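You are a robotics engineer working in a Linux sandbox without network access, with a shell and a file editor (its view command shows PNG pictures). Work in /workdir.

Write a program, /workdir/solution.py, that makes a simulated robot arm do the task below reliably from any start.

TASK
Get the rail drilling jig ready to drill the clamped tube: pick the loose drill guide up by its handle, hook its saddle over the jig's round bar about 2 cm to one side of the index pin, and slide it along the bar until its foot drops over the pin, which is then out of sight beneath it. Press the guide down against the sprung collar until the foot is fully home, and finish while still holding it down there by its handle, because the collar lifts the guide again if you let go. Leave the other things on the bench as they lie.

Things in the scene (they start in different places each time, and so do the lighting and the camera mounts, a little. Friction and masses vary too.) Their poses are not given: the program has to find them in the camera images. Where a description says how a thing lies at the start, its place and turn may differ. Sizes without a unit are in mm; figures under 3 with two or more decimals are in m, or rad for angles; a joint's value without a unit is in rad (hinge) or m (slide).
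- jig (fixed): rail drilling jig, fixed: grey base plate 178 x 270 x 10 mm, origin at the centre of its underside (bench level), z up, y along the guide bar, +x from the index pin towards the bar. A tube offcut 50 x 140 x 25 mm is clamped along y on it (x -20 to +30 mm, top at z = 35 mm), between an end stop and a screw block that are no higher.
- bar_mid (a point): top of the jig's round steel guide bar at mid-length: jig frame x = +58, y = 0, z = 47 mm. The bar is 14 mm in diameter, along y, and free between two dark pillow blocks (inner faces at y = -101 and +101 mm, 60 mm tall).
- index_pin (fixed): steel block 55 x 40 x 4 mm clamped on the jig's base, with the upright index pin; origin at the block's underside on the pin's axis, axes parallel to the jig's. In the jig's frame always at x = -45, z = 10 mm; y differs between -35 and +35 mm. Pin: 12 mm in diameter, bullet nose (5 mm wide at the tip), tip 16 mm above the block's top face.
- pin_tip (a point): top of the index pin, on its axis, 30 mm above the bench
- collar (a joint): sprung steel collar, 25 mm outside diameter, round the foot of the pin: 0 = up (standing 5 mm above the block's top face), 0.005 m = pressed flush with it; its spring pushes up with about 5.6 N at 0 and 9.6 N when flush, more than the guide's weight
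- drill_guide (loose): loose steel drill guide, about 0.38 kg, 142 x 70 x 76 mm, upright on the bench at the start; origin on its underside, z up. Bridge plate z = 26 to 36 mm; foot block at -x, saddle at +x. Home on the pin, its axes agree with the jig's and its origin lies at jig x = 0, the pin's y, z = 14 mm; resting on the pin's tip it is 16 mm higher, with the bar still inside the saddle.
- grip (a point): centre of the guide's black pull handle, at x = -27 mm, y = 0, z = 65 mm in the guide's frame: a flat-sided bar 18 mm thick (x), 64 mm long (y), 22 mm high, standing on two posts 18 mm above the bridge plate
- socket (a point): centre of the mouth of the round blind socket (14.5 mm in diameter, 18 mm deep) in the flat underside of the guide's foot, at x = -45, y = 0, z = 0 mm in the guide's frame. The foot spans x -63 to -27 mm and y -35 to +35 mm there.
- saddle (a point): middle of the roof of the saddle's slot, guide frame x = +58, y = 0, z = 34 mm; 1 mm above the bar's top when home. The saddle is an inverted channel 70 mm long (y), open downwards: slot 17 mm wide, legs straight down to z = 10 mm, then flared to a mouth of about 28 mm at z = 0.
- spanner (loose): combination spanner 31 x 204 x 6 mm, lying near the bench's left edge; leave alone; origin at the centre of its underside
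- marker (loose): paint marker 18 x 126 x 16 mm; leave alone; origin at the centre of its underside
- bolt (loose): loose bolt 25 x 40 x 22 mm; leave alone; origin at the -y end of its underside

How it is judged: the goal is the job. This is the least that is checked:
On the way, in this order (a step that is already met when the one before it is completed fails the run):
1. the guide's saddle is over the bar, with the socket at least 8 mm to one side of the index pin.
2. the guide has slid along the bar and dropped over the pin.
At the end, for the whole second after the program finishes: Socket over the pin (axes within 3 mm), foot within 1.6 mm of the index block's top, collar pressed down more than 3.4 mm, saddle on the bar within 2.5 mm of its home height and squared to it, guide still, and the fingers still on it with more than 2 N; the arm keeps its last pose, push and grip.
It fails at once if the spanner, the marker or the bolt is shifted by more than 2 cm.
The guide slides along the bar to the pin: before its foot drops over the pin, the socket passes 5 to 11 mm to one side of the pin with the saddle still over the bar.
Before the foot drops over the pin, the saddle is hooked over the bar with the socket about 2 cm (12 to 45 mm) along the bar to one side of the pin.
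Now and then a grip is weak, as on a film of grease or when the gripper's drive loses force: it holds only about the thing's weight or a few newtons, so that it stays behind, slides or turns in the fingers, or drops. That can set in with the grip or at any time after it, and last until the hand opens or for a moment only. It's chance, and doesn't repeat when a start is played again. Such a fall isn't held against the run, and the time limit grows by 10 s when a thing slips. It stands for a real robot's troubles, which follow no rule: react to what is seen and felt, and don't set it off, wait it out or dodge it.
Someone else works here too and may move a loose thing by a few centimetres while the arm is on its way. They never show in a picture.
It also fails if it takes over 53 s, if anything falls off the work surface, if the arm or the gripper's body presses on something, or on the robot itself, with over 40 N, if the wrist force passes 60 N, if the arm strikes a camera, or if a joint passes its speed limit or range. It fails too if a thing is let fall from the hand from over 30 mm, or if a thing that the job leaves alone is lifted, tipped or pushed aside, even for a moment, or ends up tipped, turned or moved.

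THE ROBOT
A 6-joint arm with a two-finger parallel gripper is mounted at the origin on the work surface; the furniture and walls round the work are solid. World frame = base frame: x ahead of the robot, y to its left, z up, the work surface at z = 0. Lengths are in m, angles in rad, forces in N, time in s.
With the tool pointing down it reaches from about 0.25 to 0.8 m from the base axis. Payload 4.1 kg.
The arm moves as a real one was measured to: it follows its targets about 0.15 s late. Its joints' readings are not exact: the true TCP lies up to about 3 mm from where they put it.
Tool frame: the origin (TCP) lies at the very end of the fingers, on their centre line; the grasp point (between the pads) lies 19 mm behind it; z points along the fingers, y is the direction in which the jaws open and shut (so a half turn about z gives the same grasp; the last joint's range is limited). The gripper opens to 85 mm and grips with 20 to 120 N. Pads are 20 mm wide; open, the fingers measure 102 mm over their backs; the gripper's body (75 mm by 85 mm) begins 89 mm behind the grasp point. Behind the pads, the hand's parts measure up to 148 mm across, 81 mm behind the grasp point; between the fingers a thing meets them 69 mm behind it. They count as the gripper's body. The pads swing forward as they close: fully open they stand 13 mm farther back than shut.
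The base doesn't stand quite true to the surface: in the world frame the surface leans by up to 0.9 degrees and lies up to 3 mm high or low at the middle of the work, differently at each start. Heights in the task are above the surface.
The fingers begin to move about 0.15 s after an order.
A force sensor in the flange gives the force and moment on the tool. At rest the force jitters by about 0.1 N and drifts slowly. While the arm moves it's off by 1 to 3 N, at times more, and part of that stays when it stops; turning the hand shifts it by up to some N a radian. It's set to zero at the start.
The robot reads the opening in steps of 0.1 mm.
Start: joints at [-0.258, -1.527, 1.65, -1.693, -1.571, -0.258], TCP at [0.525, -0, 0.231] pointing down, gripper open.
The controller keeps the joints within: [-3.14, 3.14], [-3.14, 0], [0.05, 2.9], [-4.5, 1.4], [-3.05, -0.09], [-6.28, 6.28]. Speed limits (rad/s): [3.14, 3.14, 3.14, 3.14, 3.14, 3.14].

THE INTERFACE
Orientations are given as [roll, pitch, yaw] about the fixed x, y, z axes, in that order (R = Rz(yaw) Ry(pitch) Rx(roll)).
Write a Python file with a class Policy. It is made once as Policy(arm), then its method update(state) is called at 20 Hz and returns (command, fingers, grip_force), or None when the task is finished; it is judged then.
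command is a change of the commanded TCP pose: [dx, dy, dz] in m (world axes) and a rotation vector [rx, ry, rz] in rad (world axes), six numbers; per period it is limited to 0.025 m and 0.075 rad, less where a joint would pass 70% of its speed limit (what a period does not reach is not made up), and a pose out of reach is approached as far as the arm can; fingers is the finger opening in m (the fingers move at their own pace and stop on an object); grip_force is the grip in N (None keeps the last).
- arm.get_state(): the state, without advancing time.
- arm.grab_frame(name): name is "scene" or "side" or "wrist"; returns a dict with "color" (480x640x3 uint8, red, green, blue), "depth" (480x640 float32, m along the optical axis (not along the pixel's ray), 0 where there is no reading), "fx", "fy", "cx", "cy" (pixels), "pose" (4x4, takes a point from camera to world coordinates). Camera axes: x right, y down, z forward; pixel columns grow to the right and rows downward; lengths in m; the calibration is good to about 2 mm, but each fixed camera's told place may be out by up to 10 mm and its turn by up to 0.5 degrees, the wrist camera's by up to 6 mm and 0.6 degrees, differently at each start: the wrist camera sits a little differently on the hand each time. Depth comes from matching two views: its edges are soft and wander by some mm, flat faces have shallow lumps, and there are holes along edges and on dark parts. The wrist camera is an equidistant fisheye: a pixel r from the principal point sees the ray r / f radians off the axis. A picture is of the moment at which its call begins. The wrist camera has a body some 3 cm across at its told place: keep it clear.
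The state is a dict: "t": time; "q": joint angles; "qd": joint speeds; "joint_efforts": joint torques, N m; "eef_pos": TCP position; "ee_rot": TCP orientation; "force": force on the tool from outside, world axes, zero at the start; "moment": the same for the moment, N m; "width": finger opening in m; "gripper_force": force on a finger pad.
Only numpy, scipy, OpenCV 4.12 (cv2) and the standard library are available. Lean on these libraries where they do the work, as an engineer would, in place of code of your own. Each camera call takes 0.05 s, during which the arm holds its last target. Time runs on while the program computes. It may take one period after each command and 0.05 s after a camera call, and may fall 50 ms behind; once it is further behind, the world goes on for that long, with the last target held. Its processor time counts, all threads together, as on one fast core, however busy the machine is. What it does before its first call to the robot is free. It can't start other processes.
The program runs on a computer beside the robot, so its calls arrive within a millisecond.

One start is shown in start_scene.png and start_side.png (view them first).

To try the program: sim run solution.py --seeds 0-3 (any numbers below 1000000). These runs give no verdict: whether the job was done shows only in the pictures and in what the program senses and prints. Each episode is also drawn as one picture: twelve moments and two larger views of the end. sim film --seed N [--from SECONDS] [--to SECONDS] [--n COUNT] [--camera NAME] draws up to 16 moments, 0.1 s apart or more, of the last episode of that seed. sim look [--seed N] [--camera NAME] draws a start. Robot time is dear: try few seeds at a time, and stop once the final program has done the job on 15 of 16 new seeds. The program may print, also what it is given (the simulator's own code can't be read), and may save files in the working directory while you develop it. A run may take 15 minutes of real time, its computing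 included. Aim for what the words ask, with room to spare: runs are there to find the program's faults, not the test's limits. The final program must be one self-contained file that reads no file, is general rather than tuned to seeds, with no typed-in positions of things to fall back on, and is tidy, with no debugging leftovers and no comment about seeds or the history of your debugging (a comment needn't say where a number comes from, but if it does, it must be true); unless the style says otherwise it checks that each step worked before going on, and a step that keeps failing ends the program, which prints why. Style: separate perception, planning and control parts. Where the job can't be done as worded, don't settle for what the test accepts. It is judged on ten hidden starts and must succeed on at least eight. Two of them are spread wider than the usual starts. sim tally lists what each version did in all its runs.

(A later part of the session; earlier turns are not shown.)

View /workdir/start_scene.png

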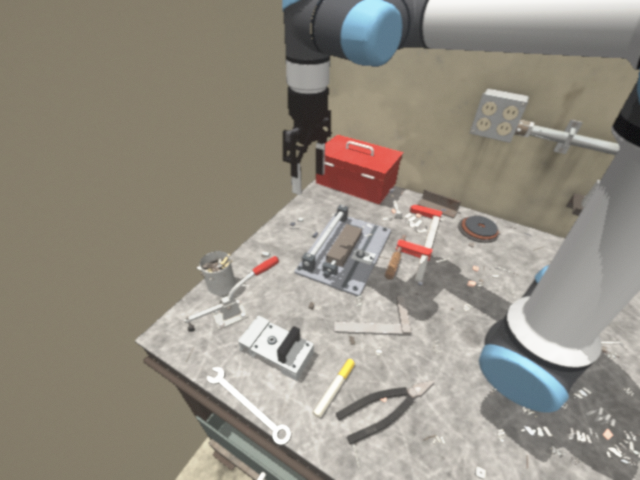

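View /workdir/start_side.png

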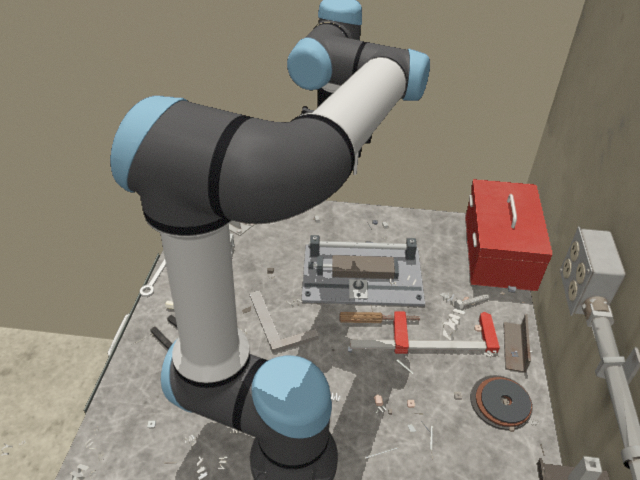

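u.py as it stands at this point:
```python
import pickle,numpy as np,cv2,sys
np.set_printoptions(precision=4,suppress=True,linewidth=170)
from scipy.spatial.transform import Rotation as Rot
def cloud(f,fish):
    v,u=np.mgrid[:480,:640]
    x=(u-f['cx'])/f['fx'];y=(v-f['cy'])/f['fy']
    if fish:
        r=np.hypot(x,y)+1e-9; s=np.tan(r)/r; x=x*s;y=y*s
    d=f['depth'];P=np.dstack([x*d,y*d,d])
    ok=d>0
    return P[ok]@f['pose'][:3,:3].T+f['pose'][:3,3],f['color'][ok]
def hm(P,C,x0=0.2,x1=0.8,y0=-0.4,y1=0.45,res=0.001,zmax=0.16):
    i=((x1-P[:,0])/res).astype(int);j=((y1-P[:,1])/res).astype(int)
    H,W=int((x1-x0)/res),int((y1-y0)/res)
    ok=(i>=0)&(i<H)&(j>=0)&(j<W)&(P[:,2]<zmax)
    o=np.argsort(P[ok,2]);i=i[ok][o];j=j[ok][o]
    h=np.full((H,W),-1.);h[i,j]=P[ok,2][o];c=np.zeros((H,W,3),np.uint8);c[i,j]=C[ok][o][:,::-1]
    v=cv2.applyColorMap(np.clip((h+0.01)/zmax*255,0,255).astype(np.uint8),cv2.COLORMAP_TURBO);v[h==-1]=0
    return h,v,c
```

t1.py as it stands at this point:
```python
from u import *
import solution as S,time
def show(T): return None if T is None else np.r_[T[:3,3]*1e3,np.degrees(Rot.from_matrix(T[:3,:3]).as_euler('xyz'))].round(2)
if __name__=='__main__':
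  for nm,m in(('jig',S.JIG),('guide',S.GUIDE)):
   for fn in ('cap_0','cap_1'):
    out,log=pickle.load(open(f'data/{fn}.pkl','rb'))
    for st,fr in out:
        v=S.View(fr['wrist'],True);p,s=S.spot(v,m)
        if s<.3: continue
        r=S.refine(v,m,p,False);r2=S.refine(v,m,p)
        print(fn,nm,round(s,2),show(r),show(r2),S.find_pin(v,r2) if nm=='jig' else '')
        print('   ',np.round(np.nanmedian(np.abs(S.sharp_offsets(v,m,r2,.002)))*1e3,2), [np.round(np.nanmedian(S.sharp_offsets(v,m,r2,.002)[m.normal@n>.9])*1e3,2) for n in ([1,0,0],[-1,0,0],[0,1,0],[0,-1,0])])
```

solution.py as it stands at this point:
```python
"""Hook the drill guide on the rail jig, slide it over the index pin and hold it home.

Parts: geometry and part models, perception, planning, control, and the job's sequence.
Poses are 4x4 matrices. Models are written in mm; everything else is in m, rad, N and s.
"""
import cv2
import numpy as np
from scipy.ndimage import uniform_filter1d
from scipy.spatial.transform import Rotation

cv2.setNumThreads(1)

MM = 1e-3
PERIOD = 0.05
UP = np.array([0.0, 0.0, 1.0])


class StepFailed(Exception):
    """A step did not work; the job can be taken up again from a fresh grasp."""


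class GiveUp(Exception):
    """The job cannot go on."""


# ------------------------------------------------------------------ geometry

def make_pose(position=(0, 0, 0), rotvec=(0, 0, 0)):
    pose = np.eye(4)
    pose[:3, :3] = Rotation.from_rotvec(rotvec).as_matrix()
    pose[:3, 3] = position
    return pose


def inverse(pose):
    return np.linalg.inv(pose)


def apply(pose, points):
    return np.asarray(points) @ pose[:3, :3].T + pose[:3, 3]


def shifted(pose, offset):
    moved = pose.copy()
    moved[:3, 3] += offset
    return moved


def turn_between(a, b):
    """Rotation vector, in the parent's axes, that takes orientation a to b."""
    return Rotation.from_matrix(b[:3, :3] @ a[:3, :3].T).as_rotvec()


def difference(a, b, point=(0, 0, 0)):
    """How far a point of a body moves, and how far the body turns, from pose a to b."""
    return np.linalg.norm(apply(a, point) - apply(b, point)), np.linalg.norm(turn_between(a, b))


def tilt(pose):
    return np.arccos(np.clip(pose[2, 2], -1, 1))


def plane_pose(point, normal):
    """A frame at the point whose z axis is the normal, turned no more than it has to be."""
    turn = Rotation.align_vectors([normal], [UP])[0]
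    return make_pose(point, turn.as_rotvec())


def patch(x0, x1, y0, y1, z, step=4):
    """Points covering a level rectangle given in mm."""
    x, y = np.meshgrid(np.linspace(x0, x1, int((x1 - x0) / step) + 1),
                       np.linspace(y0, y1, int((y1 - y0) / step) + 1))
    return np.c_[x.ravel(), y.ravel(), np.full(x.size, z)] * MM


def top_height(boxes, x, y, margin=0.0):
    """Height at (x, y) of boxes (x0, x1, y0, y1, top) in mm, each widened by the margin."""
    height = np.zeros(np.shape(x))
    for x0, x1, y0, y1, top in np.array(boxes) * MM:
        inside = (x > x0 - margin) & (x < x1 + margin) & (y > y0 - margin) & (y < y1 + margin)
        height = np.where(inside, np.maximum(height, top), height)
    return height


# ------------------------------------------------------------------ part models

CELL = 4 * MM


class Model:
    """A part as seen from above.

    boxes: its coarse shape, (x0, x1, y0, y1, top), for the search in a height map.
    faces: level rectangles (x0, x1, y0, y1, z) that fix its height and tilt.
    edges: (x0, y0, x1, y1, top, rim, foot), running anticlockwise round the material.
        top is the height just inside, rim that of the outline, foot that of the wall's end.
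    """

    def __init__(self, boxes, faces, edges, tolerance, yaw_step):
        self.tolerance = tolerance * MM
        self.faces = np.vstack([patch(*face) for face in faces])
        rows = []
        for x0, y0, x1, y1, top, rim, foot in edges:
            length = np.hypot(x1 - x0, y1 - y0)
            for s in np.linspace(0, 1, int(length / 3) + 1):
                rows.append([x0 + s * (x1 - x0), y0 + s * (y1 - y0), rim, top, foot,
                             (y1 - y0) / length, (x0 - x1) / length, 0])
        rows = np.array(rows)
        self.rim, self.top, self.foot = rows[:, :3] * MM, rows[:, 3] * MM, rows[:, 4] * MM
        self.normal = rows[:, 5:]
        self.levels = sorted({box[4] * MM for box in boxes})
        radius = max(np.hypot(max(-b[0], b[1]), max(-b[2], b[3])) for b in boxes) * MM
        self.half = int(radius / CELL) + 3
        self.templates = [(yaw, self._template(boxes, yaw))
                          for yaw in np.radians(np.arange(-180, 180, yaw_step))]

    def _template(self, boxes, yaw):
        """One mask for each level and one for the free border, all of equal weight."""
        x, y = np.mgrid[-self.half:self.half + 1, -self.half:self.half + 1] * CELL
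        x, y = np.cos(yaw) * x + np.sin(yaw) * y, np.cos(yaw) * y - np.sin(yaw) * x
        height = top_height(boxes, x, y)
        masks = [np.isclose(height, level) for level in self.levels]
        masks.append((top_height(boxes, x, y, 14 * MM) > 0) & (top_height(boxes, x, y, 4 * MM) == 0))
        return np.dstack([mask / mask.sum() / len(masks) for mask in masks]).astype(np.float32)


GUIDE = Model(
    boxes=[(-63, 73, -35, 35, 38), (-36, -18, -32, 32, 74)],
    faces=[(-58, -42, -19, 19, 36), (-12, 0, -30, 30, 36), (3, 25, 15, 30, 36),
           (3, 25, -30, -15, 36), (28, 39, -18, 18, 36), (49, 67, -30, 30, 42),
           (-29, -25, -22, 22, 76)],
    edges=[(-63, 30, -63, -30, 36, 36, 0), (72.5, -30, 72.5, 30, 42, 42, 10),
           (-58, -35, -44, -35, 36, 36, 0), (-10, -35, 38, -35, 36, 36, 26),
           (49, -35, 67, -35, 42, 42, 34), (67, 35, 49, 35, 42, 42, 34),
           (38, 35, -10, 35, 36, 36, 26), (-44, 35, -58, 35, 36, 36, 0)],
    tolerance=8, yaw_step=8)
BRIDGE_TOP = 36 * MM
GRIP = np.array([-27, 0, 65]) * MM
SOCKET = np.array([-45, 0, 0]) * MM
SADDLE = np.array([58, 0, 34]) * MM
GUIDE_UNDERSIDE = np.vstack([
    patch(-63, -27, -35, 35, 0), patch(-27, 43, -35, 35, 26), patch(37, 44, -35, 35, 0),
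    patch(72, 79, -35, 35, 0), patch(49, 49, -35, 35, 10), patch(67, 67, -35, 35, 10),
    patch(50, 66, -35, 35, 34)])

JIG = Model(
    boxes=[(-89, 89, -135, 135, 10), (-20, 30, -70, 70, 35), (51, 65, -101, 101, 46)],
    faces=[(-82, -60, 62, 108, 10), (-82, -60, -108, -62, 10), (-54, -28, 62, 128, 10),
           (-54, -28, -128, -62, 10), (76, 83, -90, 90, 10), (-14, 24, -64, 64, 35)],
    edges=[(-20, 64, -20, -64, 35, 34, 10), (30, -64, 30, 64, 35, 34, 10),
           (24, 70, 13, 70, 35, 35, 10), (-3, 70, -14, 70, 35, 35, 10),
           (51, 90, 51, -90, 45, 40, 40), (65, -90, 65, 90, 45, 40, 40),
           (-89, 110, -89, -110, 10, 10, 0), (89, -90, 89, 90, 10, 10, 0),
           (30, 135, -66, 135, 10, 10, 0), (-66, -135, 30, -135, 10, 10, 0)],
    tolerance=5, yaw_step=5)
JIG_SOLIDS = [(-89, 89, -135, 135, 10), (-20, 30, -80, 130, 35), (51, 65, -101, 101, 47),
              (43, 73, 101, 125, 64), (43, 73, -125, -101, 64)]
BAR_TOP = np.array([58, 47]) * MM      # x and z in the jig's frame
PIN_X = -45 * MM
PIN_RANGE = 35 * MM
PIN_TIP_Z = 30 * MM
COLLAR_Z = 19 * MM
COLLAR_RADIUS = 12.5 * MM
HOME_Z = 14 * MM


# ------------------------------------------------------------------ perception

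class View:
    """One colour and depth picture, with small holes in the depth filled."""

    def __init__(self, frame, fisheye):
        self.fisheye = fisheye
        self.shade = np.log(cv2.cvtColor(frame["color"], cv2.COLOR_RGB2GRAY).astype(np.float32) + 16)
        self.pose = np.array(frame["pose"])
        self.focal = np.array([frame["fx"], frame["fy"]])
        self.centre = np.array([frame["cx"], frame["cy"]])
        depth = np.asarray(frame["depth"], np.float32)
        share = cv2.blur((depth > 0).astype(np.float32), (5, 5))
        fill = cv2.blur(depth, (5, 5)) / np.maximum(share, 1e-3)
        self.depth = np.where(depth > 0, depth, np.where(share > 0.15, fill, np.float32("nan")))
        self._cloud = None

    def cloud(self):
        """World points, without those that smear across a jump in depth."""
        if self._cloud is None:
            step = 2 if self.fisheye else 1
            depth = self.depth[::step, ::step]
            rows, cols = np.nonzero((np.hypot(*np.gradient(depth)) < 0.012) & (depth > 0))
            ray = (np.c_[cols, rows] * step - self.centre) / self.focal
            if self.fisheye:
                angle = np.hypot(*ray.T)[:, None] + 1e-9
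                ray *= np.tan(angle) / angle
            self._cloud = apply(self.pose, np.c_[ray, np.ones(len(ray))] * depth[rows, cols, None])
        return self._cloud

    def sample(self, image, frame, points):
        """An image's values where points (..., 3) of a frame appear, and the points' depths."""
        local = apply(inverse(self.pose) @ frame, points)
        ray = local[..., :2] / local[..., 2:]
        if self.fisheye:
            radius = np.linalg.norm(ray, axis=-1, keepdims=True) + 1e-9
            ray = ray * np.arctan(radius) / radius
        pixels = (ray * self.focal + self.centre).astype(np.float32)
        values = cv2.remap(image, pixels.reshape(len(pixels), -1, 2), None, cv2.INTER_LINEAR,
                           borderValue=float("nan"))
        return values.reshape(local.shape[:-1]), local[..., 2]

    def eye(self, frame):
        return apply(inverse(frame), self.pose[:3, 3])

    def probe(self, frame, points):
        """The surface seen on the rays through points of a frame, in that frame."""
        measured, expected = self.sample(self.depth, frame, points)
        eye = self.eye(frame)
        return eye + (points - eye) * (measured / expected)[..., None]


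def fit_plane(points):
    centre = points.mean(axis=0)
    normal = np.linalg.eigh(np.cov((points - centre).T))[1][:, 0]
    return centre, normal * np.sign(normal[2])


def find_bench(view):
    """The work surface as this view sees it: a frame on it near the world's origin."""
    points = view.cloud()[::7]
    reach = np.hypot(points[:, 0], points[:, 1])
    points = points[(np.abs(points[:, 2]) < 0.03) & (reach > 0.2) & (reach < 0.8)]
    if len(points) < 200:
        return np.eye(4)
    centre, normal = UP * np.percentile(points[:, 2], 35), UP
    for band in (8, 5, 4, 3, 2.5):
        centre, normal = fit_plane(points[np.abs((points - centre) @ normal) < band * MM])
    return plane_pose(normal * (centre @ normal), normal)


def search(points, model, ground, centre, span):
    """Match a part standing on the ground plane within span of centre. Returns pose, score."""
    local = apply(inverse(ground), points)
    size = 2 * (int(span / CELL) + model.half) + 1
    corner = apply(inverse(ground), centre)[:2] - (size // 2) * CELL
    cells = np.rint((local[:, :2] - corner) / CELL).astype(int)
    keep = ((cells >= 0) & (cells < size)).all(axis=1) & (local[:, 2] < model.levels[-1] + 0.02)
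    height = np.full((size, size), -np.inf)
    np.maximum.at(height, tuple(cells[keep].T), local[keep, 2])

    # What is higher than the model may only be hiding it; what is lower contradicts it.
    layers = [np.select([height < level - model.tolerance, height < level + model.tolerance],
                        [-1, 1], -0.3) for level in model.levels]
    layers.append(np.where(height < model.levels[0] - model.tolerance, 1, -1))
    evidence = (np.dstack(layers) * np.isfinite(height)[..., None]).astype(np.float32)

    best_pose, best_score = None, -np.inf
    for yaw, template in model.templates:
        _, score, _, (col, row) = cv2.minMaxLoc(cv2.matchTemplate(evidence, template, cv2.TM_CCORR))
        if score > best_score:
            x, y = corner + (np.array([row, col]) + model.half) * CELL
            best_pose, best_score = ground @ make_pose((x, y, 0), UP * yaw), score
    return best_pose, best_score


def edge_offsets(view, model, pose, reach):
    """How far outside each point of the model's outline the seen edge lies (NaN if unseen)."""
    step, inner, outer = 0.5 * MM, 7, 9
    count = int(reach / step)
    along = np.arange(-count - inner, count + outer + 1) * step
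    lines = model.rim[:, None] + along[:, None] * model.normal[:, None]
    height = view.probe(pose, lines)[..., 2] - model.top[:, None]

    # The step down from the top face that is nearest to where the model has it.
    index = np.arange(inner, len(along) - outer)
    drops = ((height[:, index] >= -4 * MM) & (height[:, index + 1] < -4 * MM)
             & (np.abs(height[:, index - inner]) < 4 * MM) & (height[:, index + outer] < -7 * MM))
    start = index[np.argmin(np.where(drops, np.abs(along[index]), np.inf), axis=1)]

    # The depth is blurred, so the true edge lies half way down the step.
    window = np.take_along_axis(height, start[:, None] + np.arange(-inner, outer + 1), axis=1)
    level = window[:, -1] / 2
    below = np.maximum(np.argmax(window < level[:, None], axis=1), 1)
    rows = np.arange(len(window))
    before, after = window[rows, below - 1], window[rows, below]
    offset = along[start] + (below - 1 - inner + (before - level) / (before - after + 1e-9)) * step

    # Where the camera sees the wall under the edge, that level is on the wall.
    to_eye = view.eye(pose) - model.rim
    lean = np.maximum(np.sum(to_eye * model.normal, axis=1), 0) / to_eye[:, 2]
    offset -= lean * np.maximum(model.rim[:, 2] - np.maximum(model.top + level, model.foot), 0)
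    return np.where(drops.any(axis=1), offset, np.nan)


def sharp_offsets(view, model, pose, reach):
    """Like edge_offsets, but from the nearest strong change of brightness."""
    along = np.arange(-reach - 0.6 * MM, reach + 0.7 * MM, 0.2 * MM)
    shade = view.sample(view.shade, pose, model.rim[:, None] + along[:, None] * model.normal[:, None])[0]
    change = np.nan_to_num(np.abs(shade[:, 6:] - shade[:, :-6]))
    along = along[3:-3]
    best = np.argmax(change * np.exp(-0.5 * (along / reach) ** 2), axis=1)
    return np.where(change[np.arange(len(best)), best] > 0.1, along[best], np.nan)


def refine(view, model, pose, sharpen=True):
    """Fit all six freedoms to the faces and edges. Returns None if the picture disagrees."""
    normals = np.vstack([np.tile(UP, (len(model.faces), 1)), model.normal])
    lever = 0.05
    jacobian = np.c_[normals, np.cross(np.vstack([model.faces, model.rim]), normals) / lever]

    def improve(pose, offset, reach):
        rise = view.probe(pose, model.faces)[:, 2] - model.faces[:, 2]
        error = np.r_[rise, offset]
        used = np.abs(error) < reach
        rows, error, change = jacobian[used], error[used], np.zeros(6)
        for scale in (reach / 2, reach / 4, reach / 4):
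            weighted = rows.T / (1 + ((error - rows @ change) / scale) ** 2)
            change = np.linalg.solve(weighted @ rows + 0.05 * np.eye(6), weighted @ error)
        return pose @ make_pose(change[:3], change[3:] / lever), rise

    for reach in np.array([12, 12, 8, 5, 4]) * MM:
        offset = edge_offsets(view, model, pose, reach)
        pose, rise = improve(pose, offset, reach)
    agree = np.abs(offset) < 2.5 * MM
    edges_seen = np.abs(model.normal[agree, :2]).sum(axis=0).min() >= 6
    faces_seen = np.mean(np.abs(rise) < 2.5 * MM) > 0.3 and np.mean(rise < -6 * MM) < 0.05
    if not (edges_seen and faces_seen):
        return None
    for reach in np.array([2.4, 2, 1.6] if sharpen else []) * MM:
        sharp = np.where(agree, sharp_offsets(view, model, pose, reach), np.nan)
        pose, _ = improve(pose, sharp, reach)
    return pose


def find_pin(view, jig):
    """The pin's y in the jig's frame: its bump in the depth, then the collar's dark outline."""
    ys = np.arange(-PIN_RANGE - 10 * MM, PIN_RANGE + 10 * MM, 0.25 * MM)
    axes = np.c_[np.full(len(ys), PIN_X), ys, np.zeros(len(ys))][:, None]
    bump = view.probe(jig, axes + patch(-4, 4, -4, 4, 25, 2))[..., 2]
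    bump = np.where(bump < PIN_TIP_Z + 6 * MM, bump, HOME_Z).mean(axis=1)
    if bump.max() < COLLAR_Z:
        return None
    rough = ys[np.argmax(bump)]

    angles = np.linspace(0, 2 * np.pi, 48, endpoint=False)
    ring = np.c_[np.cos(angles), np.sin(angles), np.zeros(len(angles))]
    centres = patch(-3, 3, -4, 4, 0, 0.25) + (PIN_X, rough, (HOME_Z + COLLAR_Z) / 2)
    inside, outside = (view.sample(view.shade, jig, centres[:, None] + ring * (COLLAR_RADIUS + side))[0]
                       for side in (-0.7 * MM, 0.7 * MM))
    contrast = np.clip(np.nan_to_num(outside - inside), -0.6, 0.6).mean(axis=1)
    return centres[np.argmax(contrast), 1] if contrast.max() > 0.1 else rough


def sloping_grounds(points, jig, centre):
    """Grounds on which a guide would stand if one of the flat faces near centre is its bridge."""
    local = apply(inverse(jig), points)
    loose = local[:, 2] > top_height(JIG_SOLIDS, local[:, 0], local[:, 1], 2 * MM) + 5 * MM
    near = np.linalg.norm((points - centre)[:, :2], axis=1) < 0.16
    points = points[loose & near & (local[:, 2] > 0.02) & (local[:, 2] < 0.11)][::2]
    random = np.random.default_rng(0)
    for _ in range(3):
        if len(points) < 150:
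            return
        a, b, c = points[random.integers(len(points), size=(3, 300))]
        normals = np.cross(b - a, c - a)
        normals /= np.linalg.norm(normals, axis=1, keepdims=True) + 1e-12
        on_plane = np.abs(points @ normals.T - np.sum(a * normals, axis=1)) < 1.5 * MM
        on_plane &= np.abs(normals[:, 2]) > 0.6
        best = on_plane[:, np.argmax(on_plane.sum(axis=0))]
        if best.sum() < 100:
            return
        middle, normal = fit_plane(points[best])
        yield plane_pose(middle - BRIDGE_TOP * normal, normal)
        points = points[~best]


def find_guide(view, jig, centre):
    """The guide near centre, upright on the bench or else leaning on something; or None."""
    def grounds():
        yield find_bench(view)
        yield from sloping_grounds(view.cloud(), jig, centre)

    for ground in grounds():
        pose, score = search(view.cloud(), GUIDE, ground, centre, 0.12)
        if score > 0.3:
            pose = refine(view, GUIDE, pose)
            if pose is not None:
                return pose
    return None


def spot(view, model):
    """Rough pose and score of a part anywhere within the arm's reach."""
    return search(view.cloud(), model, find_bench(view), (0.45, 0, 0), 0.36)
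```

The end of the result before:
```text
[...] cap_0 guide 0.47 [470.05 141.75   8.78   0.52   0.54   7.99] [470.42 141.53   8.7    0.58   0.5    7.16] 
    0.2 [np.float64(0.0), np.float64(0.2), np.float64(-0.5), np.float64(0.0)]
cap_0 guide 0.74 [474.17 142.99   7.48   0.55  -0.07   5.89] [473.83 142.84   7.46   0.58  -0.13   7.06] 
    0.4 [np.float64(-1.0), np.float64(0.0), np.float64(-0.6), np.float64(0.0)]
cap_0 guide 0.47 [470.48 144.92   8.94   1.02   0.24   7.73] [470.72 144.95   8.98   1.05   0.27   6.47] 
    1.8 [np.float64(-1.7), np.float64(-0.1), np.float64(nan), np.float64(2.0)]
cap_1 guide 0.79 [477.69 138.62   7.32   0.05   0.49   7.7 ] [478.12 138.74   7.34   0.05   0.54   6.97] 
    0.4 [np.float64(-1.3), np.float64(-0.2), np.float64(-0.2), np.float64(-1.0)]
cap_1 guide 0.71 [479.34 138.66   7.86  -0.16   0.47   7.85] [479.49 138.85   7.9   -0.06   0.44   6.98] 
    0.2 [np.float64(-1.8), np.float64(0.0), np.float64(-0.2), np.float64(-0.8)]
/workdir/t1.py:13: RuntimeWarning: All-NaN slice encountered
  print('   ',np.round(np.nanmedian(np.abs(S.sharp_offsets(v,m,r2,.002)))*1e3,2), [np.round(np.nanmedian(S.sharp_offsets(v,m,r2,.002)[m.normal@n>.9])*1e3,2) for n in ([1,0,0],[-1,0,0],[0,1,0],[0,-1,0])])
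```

```bash
cd /workdir; python3 - <<'E'
s=open('solution.py').read()
s=s.replace("(72.5, -30, 72.5, 30, 42, 42, 10)","(72, -30, 72, 30, 42, 42, 10)")
s=s.replace("def refine(view, model, pose, sharpen=True):","def refine(view, model, pose):").replace("[2.4, 2, 1.6] if sharpen else []","[2.4, 2, 1.6]")
s+='''

# ------------------------------------------------------------------ planning

# The hand in the guide's frame: jaws across the handle, camera on the +y side.
GRASP = np.array([[0, 1, 0, GRIP[0]], [1, 0, 0, 0], [0, 0, -1, 48 * MM], [0, 0, 0, 1.0]])
HOOK_OFFSET = 20 * MM       # of the socket from the pin when the saddle is hooked on
HOVER_Z = 64 * MM           # of the guide's underside while it is carried
HIGH_Z = 90 * MM            # the same, where it has to cross a pillow block
LANE_X = -53 * MM           # puts the saddle over the tube, clear of the pillow blocks


def hook_y(pin_y):
    """Hook on towards the middle of the bar, away from the nearer pillow block."""
    return pin_y - np.copysign(HOOK_OFFSET, pin_y)


def clearance(guide, margin=0.0):
    """Least height of a guide (in the jig's frame) above the jig and the bench."""
    x, y, z = apply(guide, GUIDE_UNDERSIDE).T
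    return np.min(z - top_height(JIG_SOLIDS, x, y, margin))


def clear_of_jig(guide):
    x, y, _ = apply(guide, GUIDE_UNDERSIDE).T
    return not top_height(JIG_SOLIDS, x, y, 5 * MM).any()


def interpolate(waypoints, where):
    """Poses along straight legs between waypoints; where counts legs from 0."""
    keys = np.array([np.r_[pose[:3, 3], turn_between(waypoints[0], pose)] for pose in waypoints])
    rows = np.column_stack([np.interp(where, np.arange(len(keys)), key) for key in keys.T])
    return blend_poses(waypoints[0], rows)


def blend_poses(start, rows):
    poses = np.tile(np.eye(4), (len(rows), 1, 1))
    poses[:, :3, 3] = rows[:, :3]
    poses[:, :3, :3] = Rotation.from_rotvec(rows[:, 3:]).as_matrix() @ start[:3, :3]
    return poses


def trajectory(waypoints, speed, ramp=0.3, turn_rate=1.25):
    """One pose per period through the waypoints, with ramps and slightly rounded corners."""
    legs = [difference(a, b) for a, b in zip(waypoints, waypoints[1:])]
    times = np.cumsum([0] + [max(way / speed, turn / turn_rate, 1e-6) for way, turn in legs])
    width = 2 * int(ramp / PERIOD / 2) + 1
    ticks = np.arange(1 - width // 2, np.ceil(times[-1] / PERIOD) + width // 2 + 1) * PERIOD
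    keys = np.array([np.r_[pose[:3, 3], turn_between(waypoints[0], pose)] for pose in waypoints])
    rows = np.column_stack([np.interp(ticks, times, key) for key in keys.T])
    return blend_poses(waypoints[0], uniform_filter1d(rows, width, axis=0, mode="nearest"))


def carry_route(start, y):
    """Guide poses in the jig's frame from start to above the hooking place, low if possible."""
    def raised(z):
        return shifted(start, UP * max(z - apply(start, GUIDE_UNDERSIDE)[:, 2].min(), 0))

    goal = make_pose((0, y, HOVER_Z))
    lane = [make_pose((LANE_X, np.copysign(0.17, start[1, 3]), HOVER_Z)),
            make_pose((LANE_X, y + np.copysign(0.02, start[1, 3]), HOVER_Z))]
    for route in ([raised(HOVER_Z), goal], [raised(HOVER_Z - 0.02)] + lane + [goal],
                  [raised(HOVER_Z), lane[1], goal]):
        samples = interpolate(route, np.linspace(0, len(route) - 1, 15 * len(route)))
        if all(clearance(pose, 8 * MM) > 14 * MM for pose in samples):
            return route
    return [raised(HIGH_Z), make_pose((0, y, HIGH_Z)), goal]


def hooked(guide):
    """Whether the bar is inside the saddle of a guide (in the jig's frame)."""
    x, _, z = apply(guide, SADDLE)
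    return abs(x - BAR_TOP[0]) < 5 * MM and z < BAR_TOP[1] + 21 * MM


def on_pin(guide, pin_y):
    x, y, z = apply(guide, SOCKET)
    return hooked(guide) and np.hypot(x - PIN_X, y - pin_y) < 5 * MM and z < PIN_TIP_Z - 4 * MM


# ------------------------------------------------------------------ control

OPEN = 0.085
GRIP_FORCE = 90.0
HANDLE_WIDTH = 18 * MM
STIFFNESS = 20e3            # of the arm against a hard stop, N/m
FORCE_GAIN = 0.3 * MM       # speed for each newton of force error
SIDE_DEADBAND = 1.5


class Hand:
    """Motion and force primitives. Each is a generator that yields one command a period."""

    def __init__(self, arm):
        self.arm = arm
        self.state = arm.get_state()
        self.target = self.pose
        self.opening = OPEN
        self.zero = np.zeros(3)

    @property
    def pose(self):
        pose = make_pose(self.state["eef_pos"])
        pose[:3, :3] = Rotation.from_euler("xyz", self.state["ee_rot"]).as_matrix()
        return pose

    @property
    def force(self):
        return np.asarray(self.state["force"]) - self.zero

    @property
    def empty(self):
        return self.state["width"] < HANDLE_WIDTH - 5 * MM

    @property
    def firm(self):
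        return (abs(self.state["width"] - HANDLE_WIDTH) < 3 * MM
                and self.state["gripper_force"] > 0.3 * GRIP_FORCE)

    def look(self, camera="wrist"):
        self.state = self.arm.get_state()
        return View(self.arm.grab_frame(camera), fisheye=camera == "wrist")

    def step(self, target):
        change = np.r_[target[:3, 3] - self.target[:3, 3], turn_between(self.target, target)]
        self.target = target
        yield change, self.opening, GRIP_FORCE

    def wait(self, seconds):
        for _ in range(round(seconds / PERIOD)):
            yield from self.step(self.target)

    def tare(self):
        readings = []
        for _ in range(3):
            yield from self.step(self.target)
            readings.append(self.state["force"])
        self.zero = np.mean(readings, axis=0)

    def halt(self):
        """Take back the part of the target that the arm has not yet reached."""
        yield from self.step(shifted(self.target, np.clip(
            self.pose[:3, 3] - self.target[:3, 3], -0.014, 0.014)))

    def move(self, waypoints, speed, settle=0.2, stop=lambda: False, ramp=0.3):
        """Pass through the waypoints. Returns False if stop() cut the move short."""
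        path = list(trajectory([self.target] + waypoints, speed, ramp))
        for target in path + path[-1:] * round(settle / PERIOD):
            yield from self.step(target)
            if stop():
                yield from self.halt()
                return False
        return True

    def guarded_move(self, waypoints, speed, limit, settle=0.2, ramp=0.2):
        """A move that stops when the force changes by more than the limit."""
        before = self.force
        return (yield from self.move(waypoints, speed, settle, ramp=ramp,
                                     stop=lambda: np.linalg.norm(self.force - before) > limit))

    def comply(self, frame, push, sink, along=None):
        """One period of pushing down a frame's z axis, giving way to forces from the side.

        sink is the speed while nothing resists. along, if given, is the speed along y.
        """
        force = frame[:3, :3].T @ self.force
        excess = np.sign(force) * np.maximum(np.abs(force) - SIDE_DEADBAND, 0)
        velocity = np.clip(FORCE_GAIN * excess, -5 * MM, 5 * MM)
        velocity[2] = -sink if force[2] < 2 else max(FORCE_GAIN * (force[2] - push), -sink)
        if along is not None:
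            velocity[1] = along
        yield from self.step(shifted(self.target, frame[:3, :3] @ velocity * PERIOD))

    def close(self):
        self.opening = 0.0
        widths = []
        for _ in range(40):
            yield from self.step(self.target)
            widths.append(self.state["width"])
            if len(widths) > 6 and np.ptp(widths[-3:]) < 0.25 * MM and widths[-1] < OPEN / 2:
                return

    def open(self):
        self.opening = OPEN
        for _ in range(30):
            yield from self.step(self.target)
            if self.state["width"] > 0.7 * OPEN:
                return


# ------------------------------------------------------------------ the job

MAX_ATTEMPTS = 6
SLIDE_PUSH = 4.0
SLIDE_SPEED = 10 * MM
HOME_PUSH = 18.0


class Policy:
    def __init__(self, arm):
        self.hand = Hand(arm)
        self.jig = None         # in the world
        self.pin_y = None       # in the jig's frame
        self.seen = None        # the guide in the world when last seen
        self.held = None        # the guide in the hand's frame
        self.grasp = GRASP
        self.slid_on = False    # the guide has come onto the pin by sliding along the bar
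        self.job = self.run()

    def update(self, state):
        self.hand.state = state
        return next(self.job, None)

    def run(self):
        try:
            yield from self.survey()
            for _ in range(MAX_ATTEMPTS):
                try:
                    yield from self.pick()
                    if not (self.slid_on and on_pin(self.guide, self.pin_y)):
                        self.slid_on = False
                        yield from self.lift()
                        yield from self.carry()
                        yield from self.hook()
                        yield from self.slide()
                    yield from self.press()
                    print("Done: the guide is held home on the pin.")
                    return
                except StepFailed as problem:
                    print(f"{self.hand.state['t']:.1f} s: {problem}.")
                    yield from self.let_go()
            raise GiveUp(f"{MAX_ATTEMPTS} attempts failed")
        except GiveUp as problem:
            print(f"Stopped: {problem}.")

    @property
    def guide(self):
        """The held guide in the jig's frame."""
        return inverse(self.jig) @ self.hand.pose @ self.held

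    @property
    def force(self):
        """The force on the hand in the jig's axes."""
        return self.jig[:3, :3].T @ self.hand.force

    def hand_for(self, guide):
        """The hand pose that puts the held guide at a pose in the jig's frame."""
        return self.jig @ guide @ inverse(self.held)

    def recheck_hold(self):
        """Measure the guide in the hand again. Returns how far it has slid and turned."""
        if self.hand.empty:
            raise StepFailed("the guide is no longer in the hand")
        view = self.hand.look()
        expected = self.hand.pose @ self.held
        seen = refine(view, GUIDE, expected)
        if seen is None:
            seen = find_guide(view, self.jig, expected[:3, 3])
        if seen is None:
            raise StepFailed("the guide is not seen in the hand")
        self.seen, self.held = seen, inverse(self.hand.pose) @ seen
        return difference(expected, seen, GRIP)

    def require_hold(self, when):
        slid, turned = self.recheck_hold()
        if slid > 2.5 * MM or turned > np.radians(2.5):
            raise StepFailed(f"the guide slipped {when} "
                             f"({slid / MM:.0f} mm, {np.degrees(turned):.0f} degrees)")
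        if not self.hand.firm:
            raise StepFailed(f"the grip gave way {when}")

    def survey(self):
        """Find the jig and the guide roughly, then the jig and its pin from close above."""
        self.seen = self.spot_anywhere(GUIDE, ("scene", "wrist", "side"), "guide")
        rough = self.spot_anywhere(JIG, ("wrist", "side", "scene"), "jig")
        for y in (-0.015, -0.045, 0.02):
            yield from self.hand.move([rough @ shifted(GRASP, (0, y, HOVER_Z + 0.01))], 0.3)
            view = self.hand.look()
            self.jig = refine(view, JIG, rough)
            if self.jig is None:
                rough, _ = search(view.cloud(), JIG, find_bench(view), rough[:3, 3], 0.06)
                self.jig = refine(view, JIG, rough)
            if self.jig is not None:
                self.pin_y = find_pin(view, self.jig)
                if self.pin_y is not None:
                    return
        raise GiveUp("the jig and its pin could not be measured")

    def spot_anywhere(self, model, cameras, name):
        best_pose, best_score = None, 0.17
        for camera in cameras:
            pose, score = spot(self.hand.look(camera), model)
            if score > best_score:
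                best_pose, best_score = pose, score
            if score > 0.4:
                break
        if best_pose is None:
            raise GiveUp(f"no camera sees the {name}")
        return best_pose

    def find_from_above(self):
        """Hover over where the guide was last seen and measure it; look around if it is gone."""
        for offset in ((0, -0.02, 0.10), (0, -0.04, 0.17), None, (0.05, 0.02, 0.17)):
            if offset is None:
                self.seen = self.spot_anywhere(GUIDE, ("scene", "side"), "guide")
                offset = (0, -0.02, 0.12)
            heading = np.arctan2(self.seen[1, 0], self.seen[0, 0])
            level = make_pose(self.seen[:3, 3] * (1, 1, 0), UP * heading)
            yield from self.hand.move([level @ shifted(GRASP, offset)], 0.35)
            seen = find_guide(self.hand.look(), self.jig, self.seen[:3, 3])
            if seen is not None:
                self.seen = seen
                return
        raise GiveUp("the guide is not found, or it lies with its handle out of reach")

    def still_there(self):
        """Look at the guide again on the way down to it."""
        seen = refine(self.hand.look(), GUIDE, self.seen)
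        if seen is None:
            return False
        moved, turned = difference(self.seen, seen, GRIP)
        self.seen = seen
        return moved < 5 * MM and turned < np.radians(4)

    def pick(self):
        """Close the fingers on the handle, following the guide if it is moved meanwhile."""
        hand = self.hand
        self.held = None
        seen = refine(hand.look(), GUIDE, self.seen)
        if seen is not None:
            self.seen = seen
        if seen is None or difference(hand.pose, seen @ self.grasp)[0] > 0.02:
            yield from self.back_off()
            yield from self.find_from_above()
            yield from hand.move([self.seen @ shifted(self.grasp, UP * 0.04)], 0.2, settle=0.1)
            if not self.still_there():
                raise StepFailed("the guide was moved")
        if not (yield from hand.guarded_move([self.seen @ self.grasp], 0.08, 12, settle=0.15)):
            raise StepFailed("the fingers met something on the way to the handle")
        if not self.still_there():
            raise StepFailed("the guide was moved")
        yield from hand.close()
        self.held = inverse(hand.pose) @ self.seen
        if not hand.firm:
            raise StepFailed("the grip on the handle is not firm")
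        self.recheck_hold()
        # The jaws centre the handle, which shows how far off the camera is in their direction.
        self.grasp = shifted(GRASP, (-apply(self.held, GRIP)[1], 0, 0))

    def back_off(self):
        """Draw the open fingers back from the guide if they are near it."""
        hand = self.hand
        if difference(hand.pose, self.seen @ GRASP)[0] < 0.09:
            yield from hand.move([hand.target @ make_pose(-0.045 * UP)], 0.2, settle=0)

    def lift(self):
        """Raise the guide clear of what it rests on and see that it comes along."""
        start = self.guide
        rise = 0.015 if clear_of_jig(start) else 0.035
        if not (yield from self.hand.guarded_move(
                [self.hand_for(start @ make_pose(UP * rise))], 0.05, 20, settle=0.15)):
            raise StepFailed("the guide caught on something while being lifted")
        self.require_hold("as it was lifted")

    def carry(self):
        """Bring the guide square above the bar, to one side of the pin."""
        hand = self.hand

        def trouble():
            return hand.empty or (not hand.firm and clear_of_jig(self.guide))

        y = hook_y(self.pin_y)
        route = [self.hand_for(pose) for pose in carry_route(self.guide, y)]
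        if not (yield from hand.move(route, 0.2, stop=trouble, ramp=0.4)):
            self.seen = hand.pose @ self.held
            raise StepFailed("the grip gave way while the guide was carried")
        self.recheck_hold()

    def hook(self):
        """Lower the saddle over the bar until the foot rests on the pin's tip."""
        hand = self.hand
        y = hook_y(self.pin_y)
        for z in (BAR_TOP[1] + 7 * MM, PIN_TIP_Z + 6 * MM):
            speed = 0.05 if z > BAR_TOP[1] else 0.02
            if not (yield from hand.guarded_move(
                    [self.hand_for(make_pose((0, y, z)))], speed, 6, settle=0.15)):
                raise StepFailed("the guide met something on its way down over the bar")
            self.recheck_hold()
        yield from hand.tare()
        while self.force[2] < 2:
            if self.guide[2, 3] < PIN_TIP_Z - 4 * MM:
                self.require_hold("as it was hooked on")
                raise StepFailed("the pin's tip was not felt under the foot")
            yield from hand.comply(self.jig, SLIDE_PUSH, 6 * MM)
        yield from hand.step(shifted(hand.target, UP * (
            hand.pose[2, 3] - hand.target[2, 3] - SLIDE_PUSH / STIFFNESS)))
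        self.require_hold("as it was hooked on")
        if not hooked(self.guide) or abs(self.guide[2, 3] - PIN_TIP_Z) > 4 * MM:
            raise StepFailed("the guide does not rest on the pin with its saddle over the bar")

    def slide(self):
        """Slide along the bar, bearing lightly on the pin, until the foot drops over it."""
        hand = self.hand
        direction = np.sign(self.pin_y - self.guide[1, 3])
        for beyond in np.array([0, 4, -4, 8, -8]) * MM:
            goal = self.pin_y + direction * beyond
            for _ in range(100):
                rest = goal - (inverse(self.jig) @ hand.target @ self.held)[1, 3]
                if abs(rest) < 0.2 * MM:
                    break
                if abs(self.force[1]) > 15:
                    raise StepFailed("the guide jammed as it slid along the bar")
                speed = np.clip(rest / PERIOD, -SLIDE_SPEED, SLIDE_SPEED)
                yield from hand.comply(self.jig, SLIDE_PUSH, 2.5 * MM, along=speed)
            self.slid_on = True
            if (yield from self.sink_over_pin()):
                self.require_hold("as it slid onto the pin")
                return
            self.require_hold("as it slid along the bar")
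        raise StepFailed("the foot did not drop over the pin")

    def sink_over_pin(self):
        """Let the foot sink, centring itself. Returns False if it stays on the pin's tip."""
        heights = []
        while self.guide[2, 3] > COLLAR_Z + 3 * MM:
            heights.append(self.guide[2, 3])
            if len(heights) > 14 and heights[-14] - heights[-1] < 0.3 * MM:
                return False
            yield from self.hand.comply(self.jig, 2 * SLIDE_PUSH, 10 * MM)
        return True

    def press(self):
        """Press the foot down on the collar to its hard stop and see that it stays there."""
        hand = self.hand
        heights, pushes = [], []
        while len(pushes) < 10 or min(pushes[-10:]) < HOME_PUSH - 3 or np.ptp(heights[-10:]) > 0.2 * MM:
            if self.guide[2, 3] < HOME_Z - 4 * MM or not hand.firm or len(pushes) > 120:
                self.require_hold("as it was pressed")
                raise StepFailed("the foot did not come to a stop on the index block")
            yield from hand.comply(self.jig, HOME_PUSH, 8 * MM)
            heights.append(self.guide[2, 3])
            pushes.append(self.force[2])
        self.require_hold("as it was pressed")
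        guide = self.guide
        if not (on_pin(guide, self.pin_y) and apply(guide, SOCKET)[2] < HOME_Z + 2.5 * MM
                and tilt(guide) < np.radians(2.5)):
            raise StepFailed("the guide stopped short of home")

    def let_go(self):
        """Set the guide down if it still hangs in the fingers, and open them."""
        hand = self.hand
        if self.held is not None and not hand.empty:
            yield from hand.wait(0.15)
            try:
                self.recheck_hold()
            except StepFailed:
                self.seen = hand.pose @ self.held
            gap = clearance(self.guide)
            if gap > 3 * MM and not on_pin(self.guide, self.pin_y):
                free = True
                if gap > 12 * MM:
                    free = yield from hand.guarded_move(
                        [shifted(hand.target, -UP * (gap - 10 * MM))], 0.04, 4, settle=0.1)
                if free:
                    yield from hand.guarded_move(
                        [shifted(hand.target, -UP * min(gap, 10 * MM))], 0.012, 3, settle=0.1)
                self.seen = hand.pose @ self.held
        yield from hand.open()
'''
open('solution.py','w').write(s)
E
cat > mk.py <<'E'
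# builds dbg.py = solution.py + logging (+ optional extra file)
import sys
s=open('solution.py').read()
s+='''
import pickle, os, time
np.set_printoptions(precision=2,suppress=True,linewidth=170)
def show(T): return None if T is None else np.r_[T[:3,3]*1e3,np.degrees(Rotation.from_matrix(T[:3,:3]).as_euler('xyz'))].round(1)
_P=Policy
class Rec:
    def __init__(s,arm): s.arm=arm; s.frames=[]
    def get_state(s): return s.arm.get_state()
    def grab_frame(s,n):
        st=s.arm.get_state(); f=s.arm.grab_frame(n); s.frames.append((st,n,f)); return f
class Policy(_P):
    def __init__(s,arm):
        s.rec=Rec(arm); s.log=[]; s.phase=''; _P.__init__(s,s.rec)
    def inject(s,r): return r
    def update(s,state):
        r=_P.update(s,state)
        h=s.held is not None
        s.log.append((s.phase,state,s.guide if h else None,s.force if h else None))
        if r is None or (state['t']>52.5 and not hasattr(s,'saved')):
            s.saved=1
            fn='/workdir/data/run_%d.pkl'%len([f for f in os.listdir('/workdir/data') if f.startswith('run_')])
            print(fn,'jig',show(s.jig),'pin',s.pin_y and round(s.pin_y*1e3,1))
            pickle.dump((s.rec.frames,s.log,s.jig,s.pin_y),open(fn,'wb'))
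        return r and s.inject(r)
    def recheck_hold(s):
        r=_P.recheck_hold(s)
        print('  %.2f %s d=%.1fmm %.1fdeg guide'%(s.hand.state['t'],s.phase,r[0]*1e3,np.degrees(r[1])),show(s.guide),'F',s.force,'w %.1f gf %.0f'%(s.hand.state['width']*1e3,s.hand.state['gripper_force']))
        return r
def wrap(n):
    def f(s):
        s.phase=n; s.t0=s.hand.state['t']
        yield from getattr(_P,n)(s)
    setattr(Policy,n,f)
for n in 'survey pick lift carry hook slide press let_go'.split(): wrap(n)
'''
if len(sys.argv)>1: s+=open(sys.argv[1]).read()
open('dbg.py','w').write(s)
E
cat > lg.py <<'E'
from u import *
from t1 import show
np.set_printoptions(precision=2,suppress=True,linewidth=170)
fr,log,jig,pin=pickle.load(open(f'data/run_{sys.argv[1]}.pkl','rb'))
a,b,k=float(sys.argv[2]),float(sys.argv[3]),int(sys.argv[4])
for ph,st,g,F in [l for l in log if a<=l[1]['t']<=b][::k]:
    print('%.2f'%st['t'],ph,show(g) if g is not None else st['eef_pos']*1e3,F if F is not None else st['force'],st['moment'],'%.1f %.0f'%(st['width']*1e3,st['gripper_force']))
E
python3 mk.py; sim run dbg.py --seeds 0-0
```

```text
seed 0: ran (16.9 s, 0.9 s of it while the program computed)
  peaks (forces smoothed over 0.04 s; joint_speed as a share of its limit): {'wrist_N': 9.43, 'joint_speed': 0.48}
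  printed:
    6.3 s: the grip on the handle is not firm.
    8.1 s: the grip on the handle is not firm.
    9.8 s: the grip on the handle is not firm.
    11.6 s: the grip on the handle is not firm.
    13.3 s: the grip on the handle is not firm.
    15.1 s: the grip on the handle is not firm.
    Stopped: 6 attempts failed.
    /workdir/data/run_0.pkl jig [ 540.7 -156.1    4.6    0.1    0.6   -3.6] pin 34.8
seed 0 drawn, picture: /workdir/pics/film_3_0.png
1 run
```

```bash
cd /workdir; python3 lg.py 0 4 8.2 1
```

```text
4.05 pick [448.53 117.94 147.98] [-8.17 -6.03 -0.16] [-0.19  0.29  0.08] 85.0 0
4.10 pick [448.59 118.16 147.65] [-8.18 -6.37  0.38] [-0.22  0.28  0.07] 85.0 0
4.15 pick [448.75 118.63 146.39] [-8.24 -6.15  0.75] [-0.23  0.28  0.07] 85.0 0
4.20 pick [448.95 119.56 143.65] [-7.89 -6.47  1.5 ] [-0.23  0.29  0.08] 85.0 0
4.25 pick [449.34 120.98 139.43] [-7.9  -6.75  1.68] [-0.25  0.27  0.08] 85.0 0
4.30 pick [449.82 122.99 133.42] [-7.85 -6.44  1.13] [-0.23  0.27  0.07] 85.0 0
4.35 pick [450.29 125.42 126.05] [-8.   -6.84 -0.22] [-0.22  0.27  0.08] 85.0 0
4.40 pick [450.67 127.94 118.31] [-8.8  -5.65  0.06] [-0.2   0.26  0.08] 85.0 0
4.45 pick [450.98 130.28 111.21] [-7.64 -5.55 -0.91] [-0.18  0.26  0.08] 85.0 0
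4.50 pick [451.24 132.2  105.33] [-7.89 -5.98 -0.73] [-0.18  0.26  0.08] 85.0 0
4.55 pick [451.38 133.63 100.98] [-7.6  -5.28 -0.83] [-0.17  0.25  0.08] 85.0 0
4.60 pick [451.57 134.54  98.3 ] [-7.8  -5.73 -0.28] [-0.18  0.26  0.08] 85.0 0
4.70 pick [451.73 135.34  95.96] [-8.39 -6.09  0.33] [-0.19  0.27  0.08] 85.0 0
4.75 pick [451.82 135.49  95.41] [-8.21 -6.59  0.73] [-0.21  0.26  0.07] 85.0 0
4.80 pick [451.89 135.57  94.67] [-8.22 -6.16  0.27] [-0.2   0.28  0.08] 85.0 0
4.85 pick [451.96 135.62  93.44] [-8.06 -6.68  0.42] [-0.21  0.26  0.08] 85.0 0
4.90 pick [451.96 135.66  91.56] [-7.95 -6.21  0.65] [-0.19  0.27  0.07] 85.0 0
4.95 pick [451.99 135.7   88.93] [-7.87 -5.92  0.45] [-0.2   0.25  0.07] 85.0 0
5.00 pick [452.02 135.74  85.78] [-7.98 -6.37  0.61] [-0.2   0.27  0.07] 85.0 0
5.05 pick [452.02 135.77  82.22] [-8.17 -6.36  0.46] [-0.22  0.26  0.08] 85.0 0
5.10 pick [452.02 135.81  78.44] [-8.8  -6.07 -0.16] [-0.2   0.27  0.08] 85.0 0
5.15 pick [452.01 135.84  74.54] [-9.25 -6.47 -0.17] [-0.21  0.28  0.08] 85.0 0
5.20 pick [452.02 135.89  70.61] [-8.21 -6.69 -0.24] [-0.2   0.27  0.07] 85.0 0
5.25 pick [452.   135.92  66.79] [-8.26 -7.29  0.27] [-0.21  0.27  0.08] 85.0 0
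5.30 pick [451.97 135.96  63.33] [-7.54 -6.06 -0.43] [-0.19  0.24  0.07] 85.0 0
5.35 pick [451.92 135.99  60.43] [-7.98 -5.78  0.68] [-0.2   0.26  0.08] 85.0 0
5.40 pick [451.94 136.01  58.32] [-8.35 -5.75 -0.48] [-0.21  0.26  0.08] 85.0 0
5.45 pick [451.91 136.02  56.82] [-8.25 -6.31  0.25] [-0.21  0.27  0.07] 85.0 0
5.50 pick [451.9  136.03  55.95] [-8.37 -6.38 -0.16] [-0.2   0.25  0.07] 85.0 0
5.55 pick [451.92 136.04  55.5 ] [-7.97 -6.29  0.63] [-0.22  0.26  0.07] 85.0 0
5.65 pick [451.97 136.05  55.18] [-8.36 -6.07  0.45] [-0.21  0.27  0.08] 85.0 0
5.70 pick [451.96 136.05  55.1 ] [-8.35 -6.06  0.24] [-0.21  0.26  0.08] 85.0 0
5.75 pick [451.98 136.05  55.09] [-8.02 -6.29  0.12] [-0.22  0.27  0.08] 85.0 0
5.80 pick [451.99 136.04  55.08] [-8.12 -6.13 -0.08] [-0.21  0.26  0.07] 79.0 0
5.85 pick [451.99 136.04  55.06] [-8.06 -6.25  0.04] [-0.2   0.25  0.08] 71.7 0
5.90 pick [451.99 136.06  55.07] [-8.07 -6.17  0.15] [-0.2   0.26  0.08] 64.1 0
5.95 pick [451.98 136.05  55.05] [-7.97 -6.25  0.08] [-0.21  0.26  0.08] 56.6 0
6.00 pick [451.98 136.06  55.05] [-7.79 -6.2   0.3 ] [-0.21  0.26  0.07] 49.1 0
6.05 pick [451.99 136.05  55.05] [-8.14 -6.36  0.26] [-0.2   0.27  0.07] 41.7 0
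6.10 pick [452.   136.05  55.06] [-8.05 -5.97  0.37] [-0.21  0.25  0.07] 34.1 0
6.15 pick [451.98 136.05  55.04] [-7.87 -6.33  0.09] [-0.2   0.26  0.08] 26.6 0
6.20 pick [451.91 136.03  55.04] [-9.75 -7.1   0.41] [-0.37  0.57  0.07] 19.1 0
6.25 pick [452.38 136.06  55.46] [-11.49  -6.49  14.76] [-0.24  1.24  0.09] 13.0 88
6.30 pick [452.45 136.06  55.55] [-8.91 -6.28  7.37] [-0.19  0.41  0.07] 12.8 91
6.35 let_go [-80.41 291.41   0.88  -0.2   -0.13  10.49] [-8.47 -6.63  7.37] [-0.19  0.41  0.09] 12.8 91
6.40 let_go [-80.41 291.4    0.88  -0.2   -0.13  10.49] [-8.56 -6.89  7.1 ] [-0.19  0.41  0.09] 12.8 91
6.45 let_go [-80.41 291.41   0.88  -0.19  -0.13  10.49] [-8.57 -6.68  7.17] [-0.18  0.4   0.08] 12.8 91
6.50 let_go [-80.4  291.41   0.89  -0.2   -0.13  10.49] [-8.32 -6.49  7.19] [-0.19  0.4   0.08] 12.8 91
6.55 let_go [-80.84 291.37   0.49  -0.19  -0.06  10.49] [-8.18 -6.86 -0.7 ] [-0.2   0.31  0.07] 18.9 0
6.60 let_go [-80.93 291.36   0.36  -0.19  -0.04  10.49] [-7.7  -6.72  0.07] [-0.2   0.27  0.07] 26.3 0
6.65 let_go [-80.93 291.36   0.36  -0.19  -0.04  10.49] [-7.84 -6.67 -0.16] [-0.2   0.26  0.08] 33.8 0
6.70 let_go [-80.92 291.37   0.36  -0.19  -0.04  10.49] [-7.77 -6.55  0.05] [-0.19  0.27  0.08] 41.3 0
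6.75 let_go [-80.93 291.36   0.34  -0.19  -0.04  10.49] [-7.56 -6.4   0.36] [-0.2   0.26  0.07] 48.9 0
6.80 let_go [-80.93 291.38   0.34  -0.19  -0.04  10.49] [-7.75 -6.46  0.35] [-0.2   0.26  0.07] 56.3 0
6.85 pick [451.99 136.05  55.06] [-7.97 -6.14  0.33] [-0.21  0.26  0.08] 63.8 0
6.95 pick [452.   136.06  55.06] [-8.3  -6.    0.43] [-0.21  0.27  0.08] 78.9 0
7.00 pick [452.04 136.08  55.05] [-8.23 -5.75  0.13] [-0.2   0.27  0.08] 84.6 0
7.05 pick [452.17 136.15  55.04] [-8.13 -6.35  0.14] [-0.21  0.27  0.07] 85.0 0
7.10 pick [452.35 136.22  55.  ] [-8.24 -5.81  0.12] [-0.21  0.26  0.06] 85.0 0
7.15 pick [452.56 136.31  54.96] [-8.37 -6.02  0.12] [-0.21  0.27  0.08] 85.0 0
7.20 pick [452.79 136.43  54.93] [-8.19 -5.78 -0.04] [-0.19  0.26  0.07] 85.0 0
7.25 pick [452.99 136.52  54.91] [-8.24 -6.04 -0.29] [-0.2   0.25  0.07] 85.0 0
7.30 pick [453.1  136.58  54.88] [-8.05 -6.05 -0.08] [-0.21  0.26  0.08] 85.0 0
7.40 pick [453.2  136.62  54.85] [-8.1  -6.26  0.05] [-0.21  0.26  0.08] 85.0 0
7.45 pick [453.23 136.64  54.86] [-7.94 -6.29  0.09] [-0.21  0.26  0.08] 85.0 0
7.50 pick [453.23 136.63  54.86] [-8.02 -6.43  0.01] [-0.22  0.26  0.08] 85.0 0
7.55 pick [453.25 136.64  54.86] [-8.1  -6.13 -0.07] [-0.2   0.25  0.08] 79.0 0
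7.60 pick [453.24 136.64  54.85] [-8.09 -6.25 -0.19] [-0.21  0.25  0.08] 71.7 0
7.65 pick [453.24 136.63  54.86] [-7.99 -6.29 -0.1 ] [-0.21  0.26  0.08] 64.1 0
7.70 pick [453.24 136.64  54.85] [-8.08 -6.27 -0.09] [-0.21  0.27  0.07] 56.6 0
7.75 pick [453.24 136.63  54.86] [-8.12 -6.13 -0.37] [-0.2   0.25  0.08] 49.1 0
7.80 pick [453.24 136.63  54.85] [-7.82 -6.03 -0.17] [-0.21  0.25  0.08] 41.7 0
7.85 pick [453.25 136.63  54.86] [-8.13 -6.25 -0.25] [-0.2   0.26  0.08] 34.1 0
7.90 pick [453.26 136.63  54.87] [-8.17 -6.05 -0.26] [-0.22  0.26  0.08] 26.6 0
7.95 pick [453.19 136.62  54.85] [-14.12  -7.6    2.37] [-0.55  1.65  0.07] 19.1 2
8.00 pick [453.63 136.65  55.27] [-11.39  -6.3   14.62] [-0.22  1.22  0.09] 13.0 88
8.05 pick [453.68 136.66  55.33] [-8.74 -5.9   7.19] [-0.18  0.41  0.08] 13.0 91
8.10 let_go [-78.81 291.97   0.85  -0.03  -0.16  10.79] [-8.29 -6.3   7.34] [-0.18  0.41  0.09] 13.0 91
8.15 let_go [-78.82 291.97   0.85  -0.03  -0.16  10.79] [-8.47 -6.4   7.25] [-0.17  0.41  0.09] 13.0 91
8.20 let_go [-78.82 291.97   0.84  -0.03  -0.16  10.79] [-8.32 -6.7   7.1 ] [-0.18  0.4   0.09] 13.0 91
```

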